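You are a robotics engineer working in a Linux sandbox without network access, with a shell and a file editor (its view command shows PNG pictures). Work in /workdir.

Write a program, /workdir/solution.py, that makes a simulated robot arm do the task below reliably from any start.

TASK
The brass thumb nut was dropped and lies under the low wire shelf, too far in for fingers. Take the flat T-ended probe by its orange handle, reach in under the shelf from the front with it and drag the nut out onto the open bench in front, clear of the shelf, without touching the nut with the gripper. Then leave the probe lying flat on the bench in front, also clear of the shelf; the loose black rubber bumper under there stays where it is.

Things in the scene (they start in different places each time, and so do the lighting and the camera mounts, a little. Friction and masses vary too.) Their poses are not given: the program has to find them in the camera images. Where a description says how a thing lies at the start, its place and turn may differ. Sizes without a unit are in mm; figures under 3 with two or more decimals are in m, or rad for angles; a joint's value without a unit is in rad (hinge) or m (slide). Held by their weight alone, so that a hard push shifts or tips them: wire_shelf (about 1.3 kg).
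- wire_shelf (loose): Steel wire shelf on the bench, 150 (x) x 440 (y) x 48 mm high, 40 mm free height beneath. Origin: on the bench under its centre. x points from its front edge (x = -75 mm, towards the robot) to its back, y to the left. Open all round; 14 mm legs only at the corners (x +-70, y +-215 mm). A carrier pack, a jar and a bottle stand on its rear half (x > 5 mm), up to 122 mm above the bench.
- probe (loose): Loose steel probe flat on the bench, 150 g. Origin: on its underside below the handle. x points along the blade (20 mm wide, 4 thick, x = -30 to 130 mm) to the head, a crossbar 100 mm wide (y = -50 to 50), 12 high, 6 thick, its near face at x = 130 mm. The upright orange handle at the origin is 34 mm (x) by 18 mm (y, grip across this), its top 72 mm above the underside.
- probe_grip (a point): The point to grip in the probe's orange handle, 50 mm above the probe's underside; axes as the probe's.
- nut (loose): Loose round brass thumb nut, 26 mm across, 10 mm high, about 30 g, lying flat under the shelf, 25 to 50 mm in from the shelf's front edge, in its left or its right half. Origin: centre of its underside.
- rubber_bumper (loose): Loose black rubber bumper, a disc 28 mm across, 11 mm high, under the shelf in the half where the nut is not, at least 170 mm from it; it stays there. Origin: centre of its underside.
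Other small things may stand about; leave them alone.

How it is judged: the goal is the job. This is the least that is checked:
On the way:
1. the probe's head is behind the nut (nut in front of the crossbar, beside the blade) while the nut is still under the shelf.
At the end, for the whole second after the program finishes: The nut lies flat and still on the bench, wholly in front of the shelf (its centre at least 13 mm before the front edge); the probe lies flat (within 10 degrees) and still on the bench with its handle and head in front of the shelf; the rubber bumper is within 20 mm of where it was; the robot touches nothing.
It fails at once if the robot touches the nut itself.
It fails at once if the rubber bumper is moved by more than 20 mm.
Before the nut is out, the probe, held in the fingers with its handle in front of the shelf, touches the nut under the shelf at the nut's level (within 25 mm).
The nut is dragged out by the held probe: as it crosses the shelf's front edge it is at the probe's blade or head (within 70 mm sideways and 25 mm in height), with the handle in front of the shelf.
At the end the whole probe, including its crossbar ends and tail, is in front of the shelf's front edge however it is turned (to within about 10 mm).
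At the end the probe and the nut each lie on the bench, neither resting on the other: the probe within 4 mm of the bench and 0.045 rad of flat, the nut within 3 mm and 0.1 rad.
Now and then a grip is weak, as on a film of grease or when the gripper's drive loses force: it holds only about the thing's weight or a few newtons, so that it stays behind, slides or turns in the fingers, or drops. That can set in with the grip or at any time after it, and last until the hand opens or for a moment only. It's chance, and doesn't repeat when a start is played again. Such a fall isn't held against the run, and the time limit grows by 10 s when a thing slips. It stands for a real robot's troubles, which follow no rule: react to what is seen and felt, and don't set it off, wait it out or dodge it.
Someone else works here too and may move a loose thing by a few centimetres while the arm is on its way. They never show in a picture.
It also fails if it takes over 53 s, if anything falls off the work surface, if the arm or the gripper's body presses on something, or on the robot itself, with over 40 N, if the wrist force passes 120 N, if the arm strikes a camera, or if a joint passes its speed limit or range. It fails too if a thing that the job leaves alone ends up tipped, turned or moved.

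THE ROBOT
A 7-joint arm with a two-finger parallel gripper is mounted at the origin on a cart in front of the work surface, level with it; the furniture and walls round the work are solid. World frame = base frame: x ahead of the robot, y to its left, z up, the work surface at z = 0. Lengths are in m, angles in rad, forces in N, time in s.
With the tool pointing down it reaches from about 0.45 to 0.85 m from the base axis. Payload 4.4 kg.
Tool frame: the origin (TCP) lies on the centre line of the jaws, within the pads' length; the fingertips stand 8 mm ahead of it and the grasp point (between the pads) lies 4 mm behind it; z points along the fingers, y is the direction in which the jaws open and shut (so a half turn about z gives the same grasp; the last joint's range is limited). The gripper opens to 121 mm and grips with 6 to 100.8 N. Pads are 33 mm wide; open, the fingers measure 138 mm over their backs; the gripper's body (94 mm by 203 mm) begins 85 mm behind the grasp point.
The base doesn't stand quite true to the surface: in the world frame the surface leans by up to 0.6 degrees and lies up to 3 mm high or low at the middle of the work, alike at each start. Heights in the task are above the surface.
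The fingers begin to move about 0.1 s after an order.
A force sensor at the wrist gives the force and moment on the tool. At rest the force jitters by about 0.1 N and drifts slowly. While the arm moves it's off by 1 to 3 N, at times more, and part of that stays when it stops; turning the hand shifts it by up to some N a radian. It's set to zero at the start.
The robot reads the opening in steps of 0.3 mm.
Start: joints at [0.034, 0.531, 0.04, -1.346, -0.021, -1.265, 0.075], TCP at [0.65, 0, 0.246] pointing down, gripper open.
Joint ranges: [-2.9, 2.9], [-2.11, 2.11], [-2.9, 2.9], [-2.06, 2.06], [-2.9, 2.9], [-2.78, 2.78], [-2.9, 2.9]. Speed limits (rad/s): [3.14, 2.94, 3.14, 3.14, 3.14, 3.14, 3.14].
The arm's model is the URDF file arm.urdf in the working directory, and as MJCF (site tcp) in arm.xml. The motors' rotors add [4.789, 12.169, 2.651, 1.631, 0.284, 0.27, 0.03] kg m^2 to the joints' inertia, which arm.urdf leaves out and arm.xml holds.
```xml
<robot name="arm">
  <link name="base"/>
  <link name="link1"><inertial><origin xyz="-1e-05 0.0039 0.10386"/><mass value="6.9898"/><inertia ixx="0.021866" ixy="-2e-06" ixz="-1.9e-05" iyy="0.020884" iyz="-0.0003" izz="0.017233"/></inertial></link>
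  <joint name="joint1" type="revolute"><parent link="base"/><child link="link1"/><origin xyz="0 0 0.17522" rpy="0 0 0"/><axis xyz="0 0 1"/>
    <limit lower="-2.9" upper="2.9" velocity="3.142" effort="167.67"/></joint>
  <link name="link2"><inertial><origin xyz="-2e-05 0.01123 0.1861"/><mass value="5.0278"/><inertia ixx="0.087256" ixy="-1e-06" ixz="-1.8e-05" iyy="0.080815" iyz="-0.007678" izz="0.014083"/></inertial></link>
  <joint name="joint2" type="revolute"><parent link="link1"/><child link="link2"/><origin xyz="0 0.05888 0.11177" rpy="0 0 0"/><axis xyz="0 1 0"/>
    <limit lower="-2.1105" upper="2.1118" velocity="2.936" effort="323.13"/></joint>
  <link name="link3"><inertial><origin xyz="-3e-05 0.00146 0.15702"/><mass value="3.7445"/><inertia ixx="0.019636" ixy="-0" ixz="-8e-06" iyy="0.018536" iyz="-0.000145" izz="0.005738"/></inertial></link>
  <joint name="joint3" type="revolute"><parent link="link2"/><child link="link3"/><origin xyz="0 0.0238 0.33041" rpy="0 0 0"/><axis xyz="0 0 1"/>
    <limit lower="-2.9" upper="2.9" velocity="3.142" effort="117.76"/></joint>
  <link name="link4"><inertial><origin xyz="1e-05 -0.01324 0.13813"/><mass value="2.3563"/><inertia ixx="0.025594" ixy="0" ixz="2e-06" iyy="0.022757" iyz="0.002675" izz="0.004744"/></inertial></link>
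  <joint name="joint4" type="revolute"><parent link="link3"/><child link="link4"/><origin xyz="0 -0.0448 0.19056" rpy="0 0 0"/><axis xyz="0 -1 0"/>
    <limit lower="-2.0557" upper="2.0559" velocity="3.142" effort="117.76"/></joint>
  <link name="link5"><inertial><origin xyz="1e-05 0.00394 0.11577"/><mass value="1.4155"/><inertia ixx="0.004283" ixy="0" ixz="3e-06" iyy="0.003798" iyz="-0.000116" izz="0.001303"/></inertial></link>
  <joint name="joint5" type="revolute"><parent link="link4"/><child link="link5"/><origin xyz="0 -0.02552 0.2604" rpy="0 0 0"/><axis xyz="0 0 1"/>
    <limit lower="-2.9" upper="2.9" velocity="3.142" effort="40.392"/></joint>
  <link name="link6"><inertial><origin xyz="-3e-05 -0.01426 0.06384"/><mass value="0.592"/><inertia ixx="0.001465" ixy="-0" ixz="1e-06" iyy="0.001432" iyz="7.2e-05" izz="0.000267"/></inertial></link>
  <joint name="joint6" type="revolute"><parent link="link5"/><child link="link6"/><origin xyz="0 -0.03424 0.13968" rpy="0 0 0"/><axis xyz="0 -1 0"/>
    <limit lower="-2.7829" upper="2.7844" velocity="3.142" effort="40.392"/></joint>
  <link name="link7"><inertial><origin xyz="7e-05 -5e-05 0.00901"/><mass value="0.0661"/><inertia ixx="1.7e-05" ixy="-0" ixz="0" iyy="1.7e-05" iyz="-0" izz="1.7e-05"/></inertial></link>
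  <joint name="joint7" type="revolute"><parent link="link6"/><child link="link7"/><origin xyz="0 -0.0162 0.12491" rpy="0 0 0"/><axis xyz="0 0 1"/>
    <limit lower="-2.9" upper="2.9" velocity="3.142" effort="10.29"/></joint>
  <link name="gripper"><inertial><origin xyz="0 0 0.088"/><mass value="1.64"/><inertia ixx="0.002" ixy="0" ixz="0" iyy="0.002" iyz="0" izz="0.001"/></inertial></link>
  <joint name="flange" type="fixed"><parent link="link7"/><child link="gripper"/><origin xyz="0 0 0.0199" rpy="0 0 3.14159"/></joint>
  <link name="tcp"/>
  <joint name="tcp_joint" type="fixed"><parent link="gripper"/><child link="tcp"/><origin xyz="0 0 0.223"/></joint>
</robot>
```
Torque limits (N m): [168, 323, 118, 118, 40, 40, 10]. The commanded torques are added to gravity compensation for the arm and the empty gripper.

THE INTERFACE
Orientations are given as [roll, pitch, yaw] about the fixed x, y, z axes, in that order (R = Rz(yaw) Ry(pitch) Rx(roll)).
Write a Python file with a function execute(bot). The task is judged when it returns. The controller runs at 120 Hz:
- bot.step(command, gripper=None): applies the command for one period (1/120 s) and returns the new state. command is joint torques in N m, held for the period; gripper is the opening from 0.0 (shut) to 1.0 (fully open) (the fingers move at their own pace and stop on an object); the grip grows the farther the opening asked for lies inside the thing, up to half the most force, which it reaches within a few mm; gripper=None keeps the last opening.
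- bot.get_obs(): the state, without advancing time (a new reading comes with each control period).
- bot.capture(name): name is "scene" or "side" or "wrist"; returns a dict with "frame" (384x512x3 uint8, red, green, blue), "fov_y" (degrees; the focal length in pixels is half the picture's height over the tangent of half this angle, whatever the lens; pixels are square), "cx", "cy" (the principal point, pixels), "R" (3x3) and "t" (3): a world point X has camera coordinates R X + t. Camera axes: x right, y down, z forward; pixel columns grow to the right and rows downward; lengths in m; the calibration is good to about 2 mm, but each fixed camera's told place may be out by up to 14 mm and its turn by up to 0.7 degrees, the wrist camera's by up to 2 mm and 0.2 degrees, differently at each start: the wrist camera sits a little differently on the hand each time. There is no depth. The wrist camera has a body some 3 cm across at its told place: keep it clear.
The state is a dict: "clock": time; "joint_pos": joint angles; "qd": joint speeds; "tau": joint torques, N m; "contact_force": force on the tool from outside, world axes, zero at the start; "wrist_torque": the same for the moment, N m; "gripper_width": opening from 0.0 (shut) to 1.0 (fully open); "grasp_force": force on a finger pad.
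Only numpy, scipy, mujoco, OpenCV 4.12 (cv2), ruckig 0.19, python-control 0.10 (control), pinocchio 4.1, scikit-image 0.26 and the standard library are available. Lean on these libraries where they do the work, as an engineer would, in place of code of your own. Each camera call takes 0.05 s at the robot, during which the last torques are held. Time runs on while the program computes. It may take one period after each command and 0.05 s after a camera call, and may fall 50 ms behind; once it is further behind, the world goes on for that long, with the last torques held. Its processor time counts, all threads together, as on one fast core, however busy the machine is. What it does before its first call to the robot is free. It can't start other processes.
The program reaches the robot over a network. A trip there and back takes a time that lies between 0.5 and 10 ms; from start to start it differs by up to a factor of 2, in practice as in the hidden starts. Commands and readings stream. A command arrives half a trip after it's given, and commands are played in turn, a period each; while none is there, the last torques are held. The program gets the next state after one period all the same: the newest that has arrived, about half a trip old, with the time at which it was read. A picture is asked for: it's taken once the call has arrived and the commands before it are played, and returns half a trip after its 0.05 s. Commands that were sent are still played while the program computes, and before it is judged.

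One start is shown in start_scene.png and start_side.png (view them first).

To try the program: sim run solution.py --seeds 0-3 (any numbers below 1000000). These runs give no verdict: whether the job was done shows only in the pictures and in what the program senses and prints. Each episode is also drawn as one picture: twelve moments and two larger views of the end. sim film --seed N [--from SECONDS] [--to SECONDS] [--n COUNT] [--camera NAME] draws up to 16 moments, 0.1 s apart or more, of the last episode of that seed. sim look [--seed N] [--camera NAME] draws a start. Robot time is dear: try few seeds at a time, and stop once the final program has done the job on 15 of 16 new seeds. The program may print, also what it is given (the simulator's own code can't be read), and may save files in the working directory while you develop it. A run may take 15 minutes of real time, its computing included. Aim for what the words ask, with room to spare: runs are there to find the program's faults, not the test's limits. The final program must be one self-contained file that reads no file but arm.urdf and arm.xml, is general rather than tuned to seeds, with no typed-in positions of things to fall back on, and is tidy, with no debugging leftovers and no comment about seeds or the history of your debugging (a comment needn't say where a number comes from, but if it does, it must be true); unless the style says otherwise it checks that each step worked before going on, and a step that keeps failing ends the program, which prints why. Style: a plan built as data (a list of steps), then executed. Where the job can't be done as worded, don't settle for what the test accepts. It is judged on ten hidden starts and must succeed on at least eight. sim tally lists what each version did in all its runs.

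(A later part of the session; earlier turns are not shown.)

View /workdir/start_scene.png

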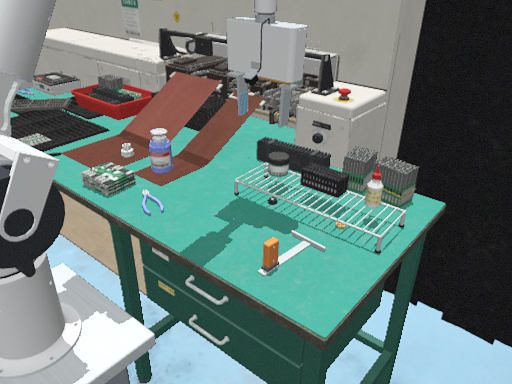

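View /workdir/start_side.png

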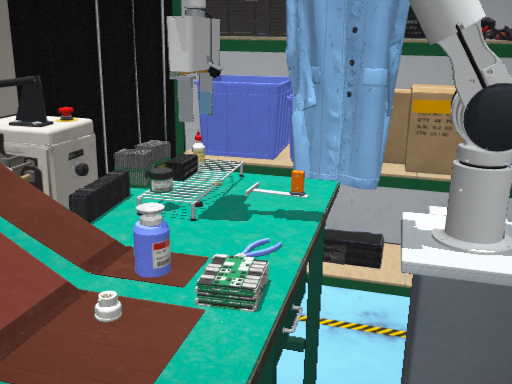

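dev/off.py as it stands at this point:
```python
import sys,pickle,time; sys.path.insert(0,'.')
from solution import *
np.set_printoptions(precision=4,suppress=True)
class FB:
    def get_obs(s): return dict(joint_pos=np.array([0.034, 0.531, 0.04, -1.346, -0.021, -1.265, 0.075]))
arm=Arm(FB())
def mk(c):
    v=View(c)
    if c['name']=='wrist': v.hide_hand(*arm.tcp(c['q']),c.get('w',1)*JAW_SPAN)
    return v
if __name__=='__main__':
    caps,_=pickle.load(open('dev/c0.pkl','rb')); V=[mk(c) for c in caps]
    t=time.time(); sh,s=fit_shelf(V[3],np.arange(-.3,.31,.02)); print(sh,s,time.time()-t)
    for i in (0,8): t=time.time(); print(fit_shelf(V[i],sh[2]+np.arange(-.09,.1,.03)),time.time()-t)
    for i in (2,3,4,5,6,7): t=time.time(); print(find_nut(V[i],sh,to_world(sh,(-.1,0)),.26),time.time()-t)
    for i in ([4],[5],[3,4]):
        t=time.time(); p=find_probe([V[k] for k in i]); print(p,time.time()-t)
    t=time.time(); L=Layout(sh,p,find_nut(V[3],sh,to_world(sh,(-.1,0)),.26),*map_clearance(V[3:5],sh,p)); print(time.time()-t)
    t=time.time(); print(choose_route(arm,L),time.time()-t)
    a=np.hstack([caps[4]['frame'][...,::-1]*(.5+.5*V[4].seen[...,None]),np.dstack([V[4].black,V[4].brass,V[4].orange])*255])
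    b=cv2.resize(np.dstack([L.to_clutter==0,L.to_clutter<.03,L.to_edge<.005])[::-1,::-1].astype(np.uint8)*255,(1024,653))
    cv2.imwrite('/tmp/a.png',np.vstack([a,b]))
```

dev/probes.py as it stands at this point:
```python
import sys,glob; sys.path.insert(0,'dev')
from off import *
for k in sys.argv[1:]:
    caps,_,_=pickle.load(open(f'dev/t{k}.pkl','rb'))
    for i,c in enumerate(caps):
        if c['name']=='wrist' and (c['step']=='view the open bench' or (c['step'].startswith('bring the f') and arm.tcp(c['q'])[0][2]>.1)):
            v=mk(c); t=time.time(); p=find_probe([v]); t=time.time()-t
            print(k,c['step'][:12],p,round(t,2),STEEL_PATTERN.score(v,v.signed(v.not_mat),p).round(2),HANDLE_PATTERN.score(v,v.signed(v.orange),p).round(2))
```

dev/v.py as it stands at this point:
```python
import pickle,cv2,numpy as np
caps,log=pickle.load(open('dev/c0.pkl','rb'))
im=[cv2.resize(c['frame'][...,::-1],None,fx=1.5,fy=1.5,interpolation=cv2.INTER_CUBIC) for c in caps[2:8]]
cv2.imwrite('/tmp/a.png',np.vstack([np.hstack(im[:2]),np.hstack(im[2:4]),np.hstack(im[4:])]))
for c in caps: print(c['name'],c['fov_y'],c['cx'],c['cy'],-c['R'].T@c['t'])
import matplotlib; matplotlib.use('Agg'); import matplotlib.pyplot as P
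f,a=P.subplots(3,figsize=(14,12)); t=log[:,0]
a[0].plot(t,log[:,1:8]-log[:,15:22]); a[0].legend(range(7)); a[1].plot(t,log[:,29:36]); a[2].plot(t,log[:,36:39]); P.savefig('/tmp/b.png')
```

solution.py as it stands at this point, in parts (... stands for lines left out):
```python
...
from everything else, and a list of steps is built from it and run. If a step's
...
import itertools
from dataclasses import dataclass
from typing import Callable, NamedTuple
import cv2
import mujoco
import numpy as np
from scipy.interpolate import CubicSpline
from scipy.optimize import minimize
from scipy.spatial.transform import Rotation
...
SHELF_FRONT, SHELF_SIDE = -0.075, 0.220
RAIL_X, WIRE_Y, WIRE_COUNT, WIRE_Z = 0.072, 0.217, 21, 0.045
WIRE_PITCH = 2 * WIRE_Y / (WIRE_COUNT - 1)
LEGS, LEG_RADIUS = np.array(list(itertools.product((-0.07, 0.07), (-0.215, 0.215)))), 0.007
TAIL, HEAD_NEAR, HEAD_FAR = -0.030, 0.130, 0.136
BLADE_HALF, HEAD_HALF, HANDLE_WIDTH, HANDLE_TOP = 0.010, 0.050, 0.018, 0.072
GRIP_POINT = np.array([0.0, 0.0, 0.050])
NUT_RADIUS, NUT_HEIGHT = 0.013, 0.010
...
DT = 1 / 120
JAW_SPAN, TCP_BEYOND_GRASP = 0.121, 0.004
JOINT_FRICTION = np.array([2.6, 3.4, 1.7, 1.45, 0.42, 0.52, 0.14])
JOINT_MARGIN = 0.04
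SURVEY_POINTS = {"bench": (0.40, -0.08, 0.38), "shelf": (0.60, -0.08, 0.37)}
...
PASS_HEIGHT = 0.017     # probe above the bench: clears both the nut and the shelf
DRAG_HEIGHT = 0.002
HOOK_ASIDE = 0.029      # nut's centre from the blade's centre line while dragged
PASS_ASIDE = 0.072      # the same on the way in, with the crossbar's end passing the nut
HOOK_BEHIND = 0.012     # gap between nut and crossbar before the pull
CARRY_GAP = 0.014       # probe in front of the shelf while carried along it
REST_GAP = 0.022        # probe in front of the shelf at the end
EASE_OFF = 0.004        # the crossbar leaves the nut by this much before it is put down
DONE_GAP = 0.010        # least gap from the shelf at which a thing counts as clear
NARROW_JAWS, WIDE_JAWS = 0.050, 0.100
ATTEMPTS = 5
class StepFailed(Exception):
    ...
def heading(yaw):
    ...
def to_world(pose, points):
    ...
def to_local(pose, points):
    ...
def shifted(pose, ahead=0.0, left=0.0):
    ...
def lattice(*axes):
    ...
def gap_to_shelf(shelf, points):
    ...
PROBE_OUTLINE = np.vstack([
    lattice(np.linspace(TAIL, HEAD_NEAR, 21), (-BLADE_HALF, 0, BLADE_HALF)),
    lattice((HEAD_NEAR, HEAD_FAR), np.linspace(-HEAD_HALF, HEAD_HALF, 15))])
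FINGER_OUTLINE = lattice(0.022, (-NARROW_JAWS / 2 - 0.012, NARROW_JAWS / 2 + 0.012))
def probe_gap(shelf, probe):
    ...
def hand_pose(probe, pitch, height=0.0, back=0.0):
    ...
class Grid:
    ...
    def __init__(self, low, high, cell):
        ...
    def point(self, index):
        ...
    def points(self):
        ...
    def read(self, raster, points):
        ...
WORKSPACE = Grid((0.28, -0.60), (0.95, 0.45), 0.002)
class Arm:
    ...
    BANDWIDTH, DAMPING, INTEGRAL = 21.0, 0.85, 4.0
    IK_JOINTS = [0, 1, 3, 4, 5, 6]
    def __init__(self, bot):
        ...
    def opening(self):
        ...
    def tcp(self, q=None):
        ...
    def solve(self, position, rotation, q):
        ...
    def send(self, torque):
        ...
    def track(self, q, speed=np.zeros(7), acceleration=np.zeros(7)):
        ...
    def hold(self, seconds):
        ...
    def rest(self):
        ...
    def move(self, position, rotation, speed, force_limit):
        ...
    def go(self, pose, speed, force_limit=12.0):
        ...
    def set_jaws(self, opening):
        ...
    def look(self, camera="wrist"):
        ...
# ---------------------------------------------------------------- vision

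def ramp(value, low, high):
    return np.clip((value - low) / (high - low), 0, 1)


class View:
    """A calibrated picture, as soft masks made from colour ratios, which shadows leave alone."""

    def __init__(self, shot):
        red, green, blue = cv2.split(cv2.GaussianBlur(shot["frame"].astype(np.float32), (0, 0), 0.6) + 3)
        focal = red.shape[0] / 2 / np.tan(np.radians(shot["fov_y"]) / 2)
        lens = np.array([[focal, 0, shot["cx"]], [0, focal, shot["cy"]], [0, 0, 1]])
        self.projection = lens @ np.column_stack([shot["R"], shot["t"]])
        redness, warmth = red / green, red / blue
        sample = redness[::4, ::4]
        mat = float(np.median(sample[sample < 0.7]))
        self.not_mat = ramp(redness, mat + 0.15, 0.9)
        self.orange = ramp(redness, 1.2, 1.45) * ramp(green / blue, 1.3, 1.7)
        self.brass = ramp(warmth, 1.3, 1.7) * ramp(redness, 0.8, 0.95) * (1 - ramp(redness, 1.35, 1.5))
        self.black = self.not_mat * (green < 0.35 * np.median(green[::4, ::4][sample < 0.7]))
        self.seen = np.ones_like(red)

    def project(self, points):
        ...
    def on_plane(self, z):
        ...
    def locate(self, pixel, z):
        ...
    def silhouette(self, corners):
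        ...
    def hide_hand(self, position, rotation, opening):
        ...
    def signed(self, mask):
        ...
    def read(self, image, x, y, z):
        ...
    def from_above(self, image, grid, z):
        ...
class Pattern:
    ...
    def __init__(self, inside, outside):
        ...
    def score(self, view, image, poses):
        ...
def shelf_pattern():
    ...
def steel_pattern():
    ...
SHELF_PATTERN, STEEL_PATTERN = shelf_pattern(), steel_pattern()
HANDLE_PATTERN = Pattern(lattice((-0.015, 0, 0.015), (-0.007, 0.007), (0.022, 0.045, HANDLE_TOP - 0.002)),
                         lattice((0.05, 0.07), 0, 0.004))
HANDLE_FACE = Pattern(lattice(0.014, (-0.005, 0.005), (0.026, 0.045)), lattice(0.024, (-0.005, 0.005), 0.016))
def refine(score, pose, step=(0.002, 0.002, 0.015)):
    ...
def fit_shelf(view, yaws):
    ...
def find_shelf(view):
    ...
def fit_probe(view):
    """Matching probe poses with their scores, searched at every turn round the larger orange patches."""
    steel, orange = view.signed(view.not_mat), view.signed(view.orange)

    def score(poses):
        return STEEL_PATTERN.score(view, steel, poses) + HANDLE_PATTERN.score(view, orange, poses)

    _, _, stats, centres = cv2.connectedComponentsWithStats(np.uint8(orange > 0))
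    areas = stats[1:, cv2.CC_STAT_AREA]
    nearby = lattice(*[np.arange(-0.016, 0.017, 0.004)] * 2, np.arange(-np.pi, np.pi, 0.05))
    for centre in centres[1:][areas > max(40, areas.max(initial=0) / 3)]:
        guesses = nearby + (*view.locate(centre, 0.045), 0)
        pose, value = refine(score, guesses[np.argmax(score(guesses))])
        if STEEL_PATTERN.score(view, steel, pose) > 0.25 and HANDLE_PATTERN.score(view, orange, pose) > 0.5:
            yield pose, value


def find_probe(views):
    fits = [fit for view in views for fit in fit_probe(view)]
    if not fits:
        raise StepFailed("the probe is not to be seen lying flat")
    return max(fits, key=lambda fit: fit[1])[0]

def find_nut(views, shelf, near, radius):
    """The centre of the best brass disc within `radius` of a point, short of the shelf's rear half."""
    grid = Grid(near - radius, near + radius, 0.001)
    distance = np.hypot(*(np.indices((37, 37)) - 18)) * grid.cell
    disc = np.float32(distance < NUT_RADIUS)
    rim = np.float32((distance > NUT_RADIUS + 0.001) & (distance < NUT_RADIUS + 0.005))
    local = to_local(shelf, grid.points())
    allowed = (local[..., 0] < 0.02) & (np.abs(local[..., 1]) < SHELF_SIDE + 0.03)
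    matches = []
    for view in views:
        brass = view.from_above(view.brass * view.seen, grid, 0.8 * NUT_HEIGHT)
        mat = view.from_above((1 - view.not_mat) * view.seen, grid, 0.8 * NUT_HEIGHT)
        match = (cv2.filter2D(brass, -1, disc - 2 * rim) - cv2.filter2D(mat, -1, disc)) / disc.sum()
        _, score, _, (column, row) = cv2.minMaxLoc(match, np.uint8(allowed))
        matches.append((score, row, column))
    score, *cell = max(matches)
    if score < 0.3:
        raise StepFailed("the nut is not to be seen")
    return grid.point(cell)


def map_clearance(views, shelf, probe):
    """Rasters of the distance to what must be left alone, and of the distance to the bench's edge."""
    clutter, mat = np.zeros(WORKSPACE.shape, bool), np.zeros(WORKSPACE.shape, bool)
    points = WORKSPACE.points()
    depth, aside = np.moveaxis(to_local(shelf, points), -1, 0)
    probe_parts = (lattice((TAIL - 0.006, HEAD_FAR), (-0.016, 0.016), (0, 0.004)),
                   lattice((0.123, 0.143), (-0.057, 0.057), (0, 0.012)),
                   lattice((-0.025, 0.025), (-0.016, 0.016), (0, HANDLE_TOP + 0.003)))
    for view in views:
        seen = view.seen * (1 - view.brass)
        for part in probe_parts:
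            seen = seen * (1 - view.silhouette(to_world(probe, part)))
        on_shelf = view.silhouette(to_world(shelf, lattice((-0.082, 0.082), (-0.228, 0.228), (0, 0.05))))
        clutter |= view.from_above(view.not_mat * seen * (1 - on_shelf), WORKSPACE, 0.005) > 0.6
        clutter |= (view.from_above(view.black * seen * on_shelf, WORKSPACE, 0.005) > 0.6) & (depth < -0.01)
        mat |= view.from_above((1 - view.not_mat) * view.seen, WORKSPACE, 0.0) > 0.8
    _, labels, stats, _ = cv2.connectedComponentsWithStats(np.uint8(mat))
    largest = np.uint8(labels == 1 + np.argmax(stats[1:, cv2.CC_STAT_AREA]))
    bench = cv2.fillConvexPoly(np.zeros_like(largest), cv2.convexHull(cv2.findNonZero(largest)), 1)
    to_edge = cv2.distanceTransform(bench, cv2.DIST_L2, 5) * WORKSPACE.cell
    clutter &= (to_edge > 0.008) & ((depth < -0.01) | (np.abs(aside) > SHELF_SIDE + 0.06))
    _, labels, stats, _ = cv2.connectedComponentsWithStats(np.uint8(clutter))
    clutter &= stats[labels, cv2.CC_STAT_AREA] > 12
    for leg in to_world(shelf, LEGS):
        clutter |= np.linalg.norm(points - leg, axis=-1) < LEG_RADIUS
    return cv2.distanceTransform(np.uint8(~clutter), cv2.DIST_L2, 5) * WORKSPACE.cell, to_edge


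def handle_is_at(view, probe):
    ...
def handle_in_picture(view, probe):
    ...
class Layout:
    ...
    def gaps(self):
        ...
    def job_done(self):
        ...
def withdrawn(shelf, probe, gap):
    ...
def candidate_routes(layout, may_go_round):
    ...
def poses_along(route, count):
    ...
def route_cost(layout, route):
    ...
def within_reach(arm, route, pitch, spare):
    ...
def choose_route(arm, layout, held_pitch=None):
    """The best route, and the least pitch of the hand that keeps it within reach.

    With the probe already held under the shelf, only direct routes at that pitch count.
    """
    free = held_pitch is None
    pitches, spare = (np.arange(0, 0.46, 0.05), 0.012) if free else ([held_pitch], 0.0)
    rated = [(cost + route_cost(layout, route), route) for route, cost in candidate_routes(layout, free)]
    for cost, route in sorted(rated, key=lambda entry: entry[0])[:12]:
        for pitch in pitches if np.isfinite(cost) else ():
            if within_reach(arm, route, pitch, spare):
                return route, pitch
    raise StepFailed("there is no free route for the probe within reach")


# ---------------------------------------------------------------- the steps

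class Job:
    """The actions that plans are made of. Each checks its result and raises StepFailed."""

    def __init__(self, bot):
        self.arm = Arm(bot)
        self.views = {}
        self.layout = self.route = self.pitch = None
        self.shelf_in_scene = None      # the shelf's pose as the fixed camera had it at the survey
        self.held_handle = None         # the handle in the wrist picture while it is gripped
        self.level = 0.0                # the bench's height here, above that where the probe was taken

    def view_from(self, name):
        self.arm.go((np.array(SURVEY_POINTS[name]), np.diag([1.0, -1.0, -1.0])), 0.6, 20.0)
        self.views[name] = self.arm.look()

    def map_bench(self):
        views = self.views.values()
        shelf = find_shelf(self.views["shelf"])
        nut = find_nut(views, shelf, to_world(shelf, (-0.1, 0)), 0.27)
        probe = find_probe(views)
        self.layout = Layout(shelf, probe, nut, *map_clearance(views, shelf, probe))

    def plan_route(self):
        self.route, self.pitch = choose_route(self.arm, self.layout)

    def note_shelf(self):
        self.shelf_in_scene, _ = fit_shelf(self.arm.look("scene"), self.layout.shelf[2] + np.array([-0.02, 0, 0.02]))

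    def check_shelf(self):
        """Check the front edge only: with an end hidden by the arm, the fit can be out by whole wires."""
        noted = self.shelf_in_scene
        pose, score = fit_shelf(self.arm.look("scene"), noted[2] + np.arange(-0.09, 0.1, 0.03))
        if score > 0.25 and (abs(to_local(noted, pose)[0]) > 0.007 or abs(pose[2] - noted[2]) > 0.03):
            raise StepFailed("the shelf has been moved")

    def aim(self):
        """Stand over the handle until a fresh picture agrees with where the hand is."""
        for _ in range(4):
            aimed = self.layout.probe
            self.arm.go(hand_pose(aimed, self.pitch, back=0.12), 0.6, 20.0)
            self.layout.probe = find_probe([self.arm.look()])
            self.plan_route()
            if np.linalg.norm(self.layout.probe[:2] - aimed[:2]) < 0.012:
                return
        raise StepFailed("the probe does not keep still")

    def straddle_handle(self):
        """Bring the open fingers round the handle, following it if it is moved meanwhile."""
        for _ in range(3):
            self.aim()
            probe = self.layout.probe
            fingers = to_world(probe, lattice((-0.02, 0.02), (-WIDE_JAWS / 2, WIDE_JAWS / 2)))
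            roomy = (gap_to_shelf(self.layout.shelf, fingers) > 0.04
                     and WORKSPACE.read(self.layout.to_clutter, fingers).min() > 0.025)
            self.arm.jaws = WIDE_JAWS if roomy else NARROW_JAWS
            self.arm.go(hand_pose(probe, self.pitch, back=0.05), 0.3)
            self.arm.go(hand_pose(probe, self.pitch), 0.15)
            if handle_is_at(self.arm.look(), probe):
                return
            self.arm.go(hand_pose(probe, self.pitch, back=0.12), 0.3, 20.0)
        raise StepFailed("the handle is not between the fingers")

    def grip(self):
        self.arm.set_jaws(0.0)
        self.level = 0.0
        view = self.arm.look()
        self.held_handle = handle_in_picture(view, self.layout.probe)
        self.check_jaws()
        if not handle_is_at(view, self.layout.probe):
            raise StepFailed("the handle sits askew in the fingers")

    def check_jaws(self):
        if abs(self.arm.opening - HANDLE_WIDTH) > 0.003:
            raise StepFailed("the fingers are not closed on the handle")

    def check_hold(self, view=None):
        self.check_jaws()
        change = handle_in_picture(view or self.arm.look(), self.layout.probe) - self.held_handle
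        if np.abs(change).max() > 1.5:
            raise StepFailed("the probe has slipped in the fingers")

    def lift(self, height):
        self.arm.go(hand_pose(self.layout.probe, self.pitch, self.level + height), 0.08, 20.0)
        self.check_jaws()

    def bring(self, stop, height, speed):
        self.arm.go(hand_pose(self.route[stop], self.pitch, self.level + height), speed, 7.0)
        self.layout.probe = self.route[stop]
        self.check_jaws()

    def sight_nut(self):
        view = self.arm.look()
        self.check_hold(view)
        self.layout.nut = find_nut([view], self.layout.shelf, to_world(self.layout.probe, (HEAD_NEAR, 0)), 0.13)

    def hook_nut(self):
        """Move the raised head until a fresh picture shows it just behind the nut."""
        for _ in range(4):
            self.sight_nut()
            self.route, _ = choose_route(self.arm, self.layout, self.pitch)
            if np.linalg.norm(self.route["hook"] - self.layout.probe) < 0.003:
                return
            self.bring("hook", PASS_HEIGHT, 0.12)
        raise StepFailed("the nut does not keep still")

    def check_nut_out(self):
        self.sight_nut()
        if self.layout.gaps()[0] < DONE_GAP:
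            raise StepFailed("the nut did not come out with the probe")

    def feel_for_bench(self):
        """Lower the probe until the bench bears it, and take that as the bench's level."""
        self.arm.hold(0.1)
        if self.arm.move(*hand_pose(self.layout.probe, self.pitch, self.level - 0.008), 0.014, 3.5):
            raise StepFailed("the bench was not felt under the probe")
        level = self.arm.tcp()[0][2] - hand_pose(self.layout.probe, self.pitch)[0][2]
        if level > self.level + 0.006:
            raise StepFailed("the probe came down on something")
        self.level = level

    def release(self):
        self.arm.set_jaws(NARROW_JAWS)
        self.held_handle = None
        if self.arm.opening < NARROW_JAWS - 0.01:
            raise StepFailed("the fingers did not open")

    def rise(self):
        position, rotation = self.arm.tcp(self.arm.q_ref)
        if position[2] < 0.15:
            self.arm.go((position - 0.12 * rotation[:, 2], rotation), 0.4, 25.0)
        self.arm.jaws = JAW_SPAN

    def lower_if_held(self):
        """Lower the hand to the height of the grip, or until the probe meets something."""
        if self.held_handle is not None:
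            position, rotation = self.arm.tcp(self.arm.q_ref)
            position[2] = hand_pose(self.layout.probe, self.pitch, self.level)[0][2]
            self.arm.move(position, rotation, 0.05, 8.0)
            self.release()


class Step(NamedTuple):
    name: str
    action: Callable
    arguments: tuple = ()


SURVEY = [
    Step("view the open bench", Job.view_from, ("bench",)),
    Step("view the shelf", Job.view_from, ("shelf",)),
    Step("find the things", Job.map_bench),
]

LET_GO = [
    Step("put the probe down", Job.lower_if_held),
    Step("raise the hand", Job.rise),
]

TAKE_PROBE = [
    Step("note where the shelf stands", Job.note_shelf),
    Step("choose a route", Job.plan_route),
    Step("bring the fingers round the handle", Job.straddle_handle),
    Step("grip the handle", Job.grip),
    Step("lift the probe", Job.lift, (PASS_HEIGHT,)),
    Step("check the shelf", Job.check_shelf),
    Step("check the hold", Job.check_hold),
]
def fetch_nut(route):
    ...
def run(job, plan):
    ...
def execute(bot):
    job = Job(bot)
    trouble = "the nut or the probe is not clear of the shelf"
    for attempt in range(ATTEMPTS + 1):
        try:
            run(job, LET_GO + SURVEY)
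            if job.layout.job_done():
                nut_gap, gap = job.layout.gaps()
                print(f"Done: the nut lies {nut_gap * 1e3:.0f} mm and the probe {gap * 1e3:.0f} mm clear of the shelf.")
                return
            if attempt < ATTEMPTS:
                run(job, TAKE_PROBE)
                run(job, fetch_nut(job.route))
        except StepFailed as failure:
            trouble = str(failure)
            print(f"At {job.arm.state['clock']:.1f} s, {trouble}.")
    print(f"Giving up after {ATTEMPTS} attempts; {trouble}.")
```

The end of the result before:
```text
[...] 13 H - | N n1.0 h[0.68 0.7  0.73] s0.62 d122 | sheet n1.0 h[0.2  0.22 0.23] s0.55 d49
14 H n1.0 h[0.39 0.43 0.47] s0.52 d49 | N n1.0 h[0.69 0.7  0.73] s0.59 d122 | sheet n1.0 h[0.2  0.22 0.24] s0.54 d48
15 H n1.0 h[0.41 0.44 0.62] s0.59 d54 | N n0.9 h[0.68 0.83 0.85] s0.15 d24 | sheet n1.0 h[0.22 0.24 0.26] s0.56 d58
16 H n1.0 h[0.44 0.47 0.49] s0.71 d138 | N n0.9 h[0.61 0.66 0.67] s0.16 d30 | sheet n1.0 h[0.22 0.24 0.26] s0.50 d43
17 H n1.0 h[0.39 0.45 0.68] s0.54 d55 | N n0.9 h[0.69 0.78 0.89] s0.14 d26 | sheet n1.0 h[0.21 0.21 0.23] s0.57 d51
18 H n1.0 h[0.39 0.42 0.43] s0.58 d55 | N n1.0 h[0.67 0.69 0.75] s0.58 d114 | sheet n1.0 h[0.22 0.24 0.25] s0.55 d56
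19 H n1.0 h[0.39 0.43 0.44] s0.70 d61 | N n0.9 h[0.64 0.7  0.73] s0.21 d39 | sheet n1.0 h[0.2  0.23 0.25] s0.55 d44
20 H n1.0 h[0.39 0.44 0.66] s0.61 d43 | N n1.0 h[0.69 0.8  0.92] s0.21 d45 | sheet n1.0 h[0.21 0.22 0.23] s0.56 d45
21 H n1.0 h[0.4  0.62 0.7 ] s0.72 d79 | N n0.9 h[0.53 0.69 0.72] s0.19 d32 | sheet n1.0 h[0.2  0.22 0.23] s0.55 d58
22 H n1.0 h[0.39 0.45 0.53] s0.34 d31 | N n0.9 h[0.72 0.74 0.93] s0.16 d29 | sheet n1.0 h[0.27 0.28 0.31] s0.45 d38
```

```bash
cd /workdir && python - <<'E'
exec(open('dev/ed.py').read())
a=s.index('        redness, warmth = red / green'); b=s.index('        self.seen = np.ones_like(red)')
s=s[:a]+'''        redness, blueness = red / green, blue / green
        on_mat = (redness < 0.7) & (blueness < 1.0)
        mat_red, mat_blue = (float(np.median(ratio[on_mat][::16])) for ratio in (redness, blueness))
        self.not_mat = np.maximum(ramp(redness, mat_red + 0.15, 0.9), ramp(blueness - mat_blue, 0.2, 0.4))
        # Hue runs from red (0) to yellow (1), and unlike the ratios it is hardly changed by haze.
        hue = (green - blue) / np.maximum(red - blue, 1)
        warm = ramp(1 - blue / red, 0.17, 0.3) * ramp(red - blue, 10, 22) * (1 - ramp(hue, 1.05, 1.3))
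        self.orange = warm * ramp(hue, 0.31, 0.37)      # takes in yellow: a brightly lit handle turns that
        self.brass = warm * ramp(hue, 0.52, 0.6)
'''+s[b:]
rep('as soft masks made from colour ratios, which shadows leave alone.','as soft colour masks that shadows leave alone.')
rep('''    areas = stats[1:, cv2.CC_STAT_AREA]
''','')
rep('''    for centre in centres[1:][areas > max(40, areas.max(initial=0) / 3)]:
        guesses = nearby + (*view.locate(centre, 0.045), 0)
        pose, value = refine(score, guesses[np.argmax(score(guesses))])
        if STEEL_PATTERN.score(view, steel, pose) > 0.25 and HANDLE_PATTERN.score(view, orange, pose) > 0.5:
            yield pose, value


def find_probe(views):
    fits = [fit for view in views for fit in fit_probe(view)]
    if not fits:
        raise StepFailed("the probe is not to be seen lying flat")
    return max(fits, key=lambda fit: fit[1])[0]
''','''    for patch in 1 + np.argsort(-stats[1:, cv2.CC_STAT_AREA])[:4]:
        guesses = nearby + (*view.locate(centres[patch], 0.045), 0)
        pose, value = refine(score, guesses[np.argmax(score(guesses))])
        if STEEL_PATTERN.score(view, steel, pose) > 0.25 and HANDLE_PATTERN.score(view, orange, pose) > 0.35:
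            yield pose, value


def find_probe(views):
    """The first unmistakable match, or else the best one."""
    best_pose, best_value = None, 1.0
    for pose, value in itertools.chain.from_iterable(map(fit_probe, views)):
        if value > 1.4:
            return pose
        if value > best_value:
            best_pose, best_value = pose, value
    if best_pose is None:
        raise StepFailed("the probe is not to be seen lying flat")
    return best_pose
''')
rep('def map_clearance(views, shelf, probe):','def map_clearance(views, shelf, probe, nut):')
rep('map_clearance(views, shelf, probe))','map_clearance(views, shelf, probe, nut))')
a=s.index('    for view in views:\n        seen = view.seen * (1 - view.brass)'); b=s.index('        mat |= view.from_above')
s=s[:a]+'''    shelf_box = to_world(shelf, lattice((-0.082, 0.082), (-0.228, 0.228), (0, 0.05)))
    off_nut = np.linalg.norm(points - nut, axis=-1) > NUT_RADIUS + 0.008
    thicker_than_wire = cv2.getStructuringElement(cv2.MORPH_ELLIPSE, (9, 9))
    for view in views:
        things = view.not_mat * view.seen
        for part in probe_parts:
            things *= 1 - view.silhouette(to_world(probe, part))
        things = (view.from_above(things, WORKSPACE, 0.005) > 0.4) & off_nut
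        behind_wires = view.from_above(view.silhouette(shelf_box), WORKSPACE, 0.005) > 0
        clutter |= things & ~behind_wires
        clutter |= cv2.morphologyEx(np.uint8(things), cv2.MORPH_OPEN, thicker_than_wire) > 0
'''+s[b:]
rep('((depth < -0.01) | (np.abs(aside)','((depth < -0.02) | (np.abs(aside)')
rep('''        self.shelf_in_scene, _ = fit_shelf(self.arm.look("scene"), self.layout.shelf[2] + np.array([-0.02, 0, 0.02]))
''','''        yaws = self.layout.shelf[2] + np.array([-0.02, 0, 0.02])
        self.shelf_in_scene, _ = fit_shelf(self.arm.look("scene"), yaws)
''')
rep('''                nut_gap, gap = job.layout.gaps()
                print(f"Done: the nut lies {nut_gap * 1e3:.0f} mm and the probe {gap * 1e3:.0f} mm clear of the shelf.")
''','''                nut_mm, probe_mm = (round(gap * 1000) for gap in job.layout.gaps())
                print(f"Done: the nut lies {nut_mm} mm and the probe {probe_mm} mm clear of the shelf.")
''')
save()
E
cat > dev/reg.py <<'E'
import sys; sys.path.insert(0,'dev')
from off import *
real=cv2.minMaxLoc; rec=[]
def mm(m,mask=None):
    r=real(m,mask)
    if mask is not None:
        k=mask.copy(); cv2.circle(k,r[3],30,0,-1); rec.append((r[1],real(m,k)[1]))
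    return r
cv2.minMaxLoc=mm; tiles=[]
for k in map(int,sys.argv[1:]):
    caps,_,_=pickle.load(open(f'dev/t{k}.pkl','rb')); ps=[];ns=[];fs=[];hs=[];ha=[];ss=[];sc=[];first=True
    for c in caps:
        v=mk(c); st=c['step']
        if c['name']=='scene':
            p,s=fit_shelf(v,sh[2]+np.arange(-.09,.1,.03))
            if st.startswith('note'): noted=p
            sc.append((s,abs(to_local(noted,p)[0])*1e3,abs(p[2]-noted[2])*1e3)); continue
        P,R=arm.tcp(c['q']); held=np.array([*(P-.004*R[:,2])[:2],np.arctan2(R[1,0],R[0,0])])
        if st=='view the open bench': vb=v
        elif st=='view the shelf':
            sh,s=fit_shelf(v,np.arange(-.3,.31,.02)); ss.append(s); rec.clear(); n=find_nut([vb,v],sh,to_world(sh,(-.1,0)),.27); b=max(rec)[0]; ns.append(b); fs.append(max(r[1] for r in rec))
            try: p=find_probe([vb,v])
            except StepFailed: ps.append(0); continue
            ps.append(max(f[1] for w in (vb,v) for f in fit_probe(w)))
            L=Layout(sh,p,n,*map_clearance([vb,v],sh,p,n))
            if first or not L.job_done():
                first=False; r,pitch=choose_route(arm,L)
                t=np.dstack([L.to_clutter==0,L.to_clutter==0,L.to_edge<.003]).astype(np.uint8)*255
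                for q in poses_along(r,5):
                    i=((to_world(q,PROBE_OUTLINE)-WORKSPACE.low)/.002).astype(int); t[i[:,0],i[:,1]]=(0,160,0)
                cv2.circle(t,tuple(((n-WORKSPACE.low)/.002).astype(int)[::-1]),6,(0,200,255),-1)
                t=t[280::-1,:70:-1][:,:400].copy(); cv2.putText(t,f'{k} {pitch:.2f}',(150,20),0,.6,(255,255,255)); tiles.append(t)
        elif st.startswith('bring the f'):
            if P[2]>.1: ps.append(max(f[1] for f in fit_probe(v)))
            else: ha.append(HANDLE_FACE.score(v,2*v.orange-1,held))
        elif st.startswith('grip'): ref=handle_in_picture(v,held); ha.append(HANDLE_FACE.score(v,2*v.orange-1,held))
        else:
            hs.append(np.abs(handle_in_picture(v,held)-ref).max())
            if 'nut' in st and hs[-1]<1.5: rec.clear(); find_nut([v],sh,to_world(held,(.13,0)),.13); ns.append(rec[0][0])
    print(k,f'shelf {min(ss):.2f} probe {min(ps):.2f} nut {min(ns):.2f}/{max(fs):.2f} face {min(ha+[1]):.2f} hold',np.round(sorted(hs)[-3:],1),'scene',np.round([min(x[0] for x in sc),max(x[1] for x in sc),max(x[2] for x in sc)],2) if sc else '')
while len(tiles)%5: tiles.append(tiles[0]*0)
cv2.imwrite('/tmp/a.png',np.vstack([np.hstack(tiles[i:i+5]) for i in range(0,len(tiles),5)]))
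E
python dev/reg.py 0 1 2 $(seq 4 22)
```

View /tmp/a.png

```text
0 shelf 0.87 probe 1.88 nut 0.73/0.03 face 1.00 hold [0. 0. 0.] scene [0.42 0.03 1.75]
1 shelf 0.79 probe 1.88 nut 0.73/0.02 face 1.00 hold [0.1 0.1 0.1] scene [0.42 0.24 1.89]
2 shelf 0.83 probe 1.86 nut 0.76/0.01 face 1.00 hold [0.1 0.1 0.1] scene [0.37 0.37 2.01]
4 shelf 0.77 probe 1.89 nut 0.71/0.36 face 1.00 hold [0.1 0.1 0.1] scene [0.38 0.41 2.05]
5 shelf 0.84 probe 1.80 nut 0.73/0.02 face 1.00 hold [0.2 0.3 0.3] scene [0.26 0.52 8.61]
6 shelf 0.86 probe 1.83 nut 0.72/0.03 face 0.99 hold [0.2 0.2 0.2] scene [0.5  0.08 2.44]
7 shelf 0.84 probe 1.87 nut 0.74/0.22 face 1.00 hold [0.2 0.2 6.6] scene [0.4  0.26 2.02]
8 shelf 0.87 probe 1.90 nut 0.74/0.00 face 1.00 hold [0.1 0.1 0.1] scene [0.54 0.12 0.21]
9 shelf 0.84 probe 1.87 nut 0.71/0.01 face 1.00 hold [0.  0.  0.1] scene [0.48 0.08 0.93]
10 shelf 0.77 probe 1.83 nut 0.75/0.00 face 1.00 hold [0.  0.  5.9] scene [0.4  0.13 0.49]
11 shelf 0.81 probe 1.63 nut 0.72/0.21 face 1.00 hold [ 0.2  0.2 43.9] scene [0.38 0.25 1.04]
12 shelf 0.86 probe 1.60 nut 0.71/0.30 face 1.00 hold [0.  0.  5.4] scene [0.27 0.81 6.6 ]
13 shelf 0.82 probe 0.00 nut 0.73/0.00 face 1.00 hold [0.1 0.1 8.8] scene [0.35 0.31 3.05]
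14 shelf 0.84 probe 1.90 nut 0.74/0.00 face 1.00 hold [0.1 0.1 0.1] scene [0.35 0.22 3.01]
15 shelf 0.83 probe 1.89 nut 0.71/0.35 face 1.00 hold [0.  0.  0.1] scene [  0.21 360.09  74.21]
16 shelf 0.86 probe 1.95 nut 0.72/0.01 face 1.00 hold [0.1 0.1 0.1] scene [0.44 0.27 0.35]
17 shelf 0.87 probe 1.87 nut 0.73/0.22 face 1.00 hold [0.1 0.1 0.1] scene [0.28 0.25 1.32]
18 shelf 0.87 probe 1.93 nut 0.74/0.00 face 1.00 hold [0.1 0.1 0.2] scene [0.43 0.47 3.13]
19 shelf 0.88 probe 1.90 nut 0.73/0.02 face 1.00 hold [0. 0. 0.] scene [0.39 0.21 0.94]
20 shelf 0.87 probe 1.84 nut 0.72/0.41 face 1.00 hold [0.1 0.1 0.1] scene [0.4  0.16 2.62]
21 shelf 0.85 probe 1.77 nut 0.72/0.47 face 1.00 hold [0.3 2.8 7.5] scene [0.4  0.42 4.  ]
22 shelf 0.84 probe 1.81 nut 0.71/0.04 face 1.00 hold [] scene
```

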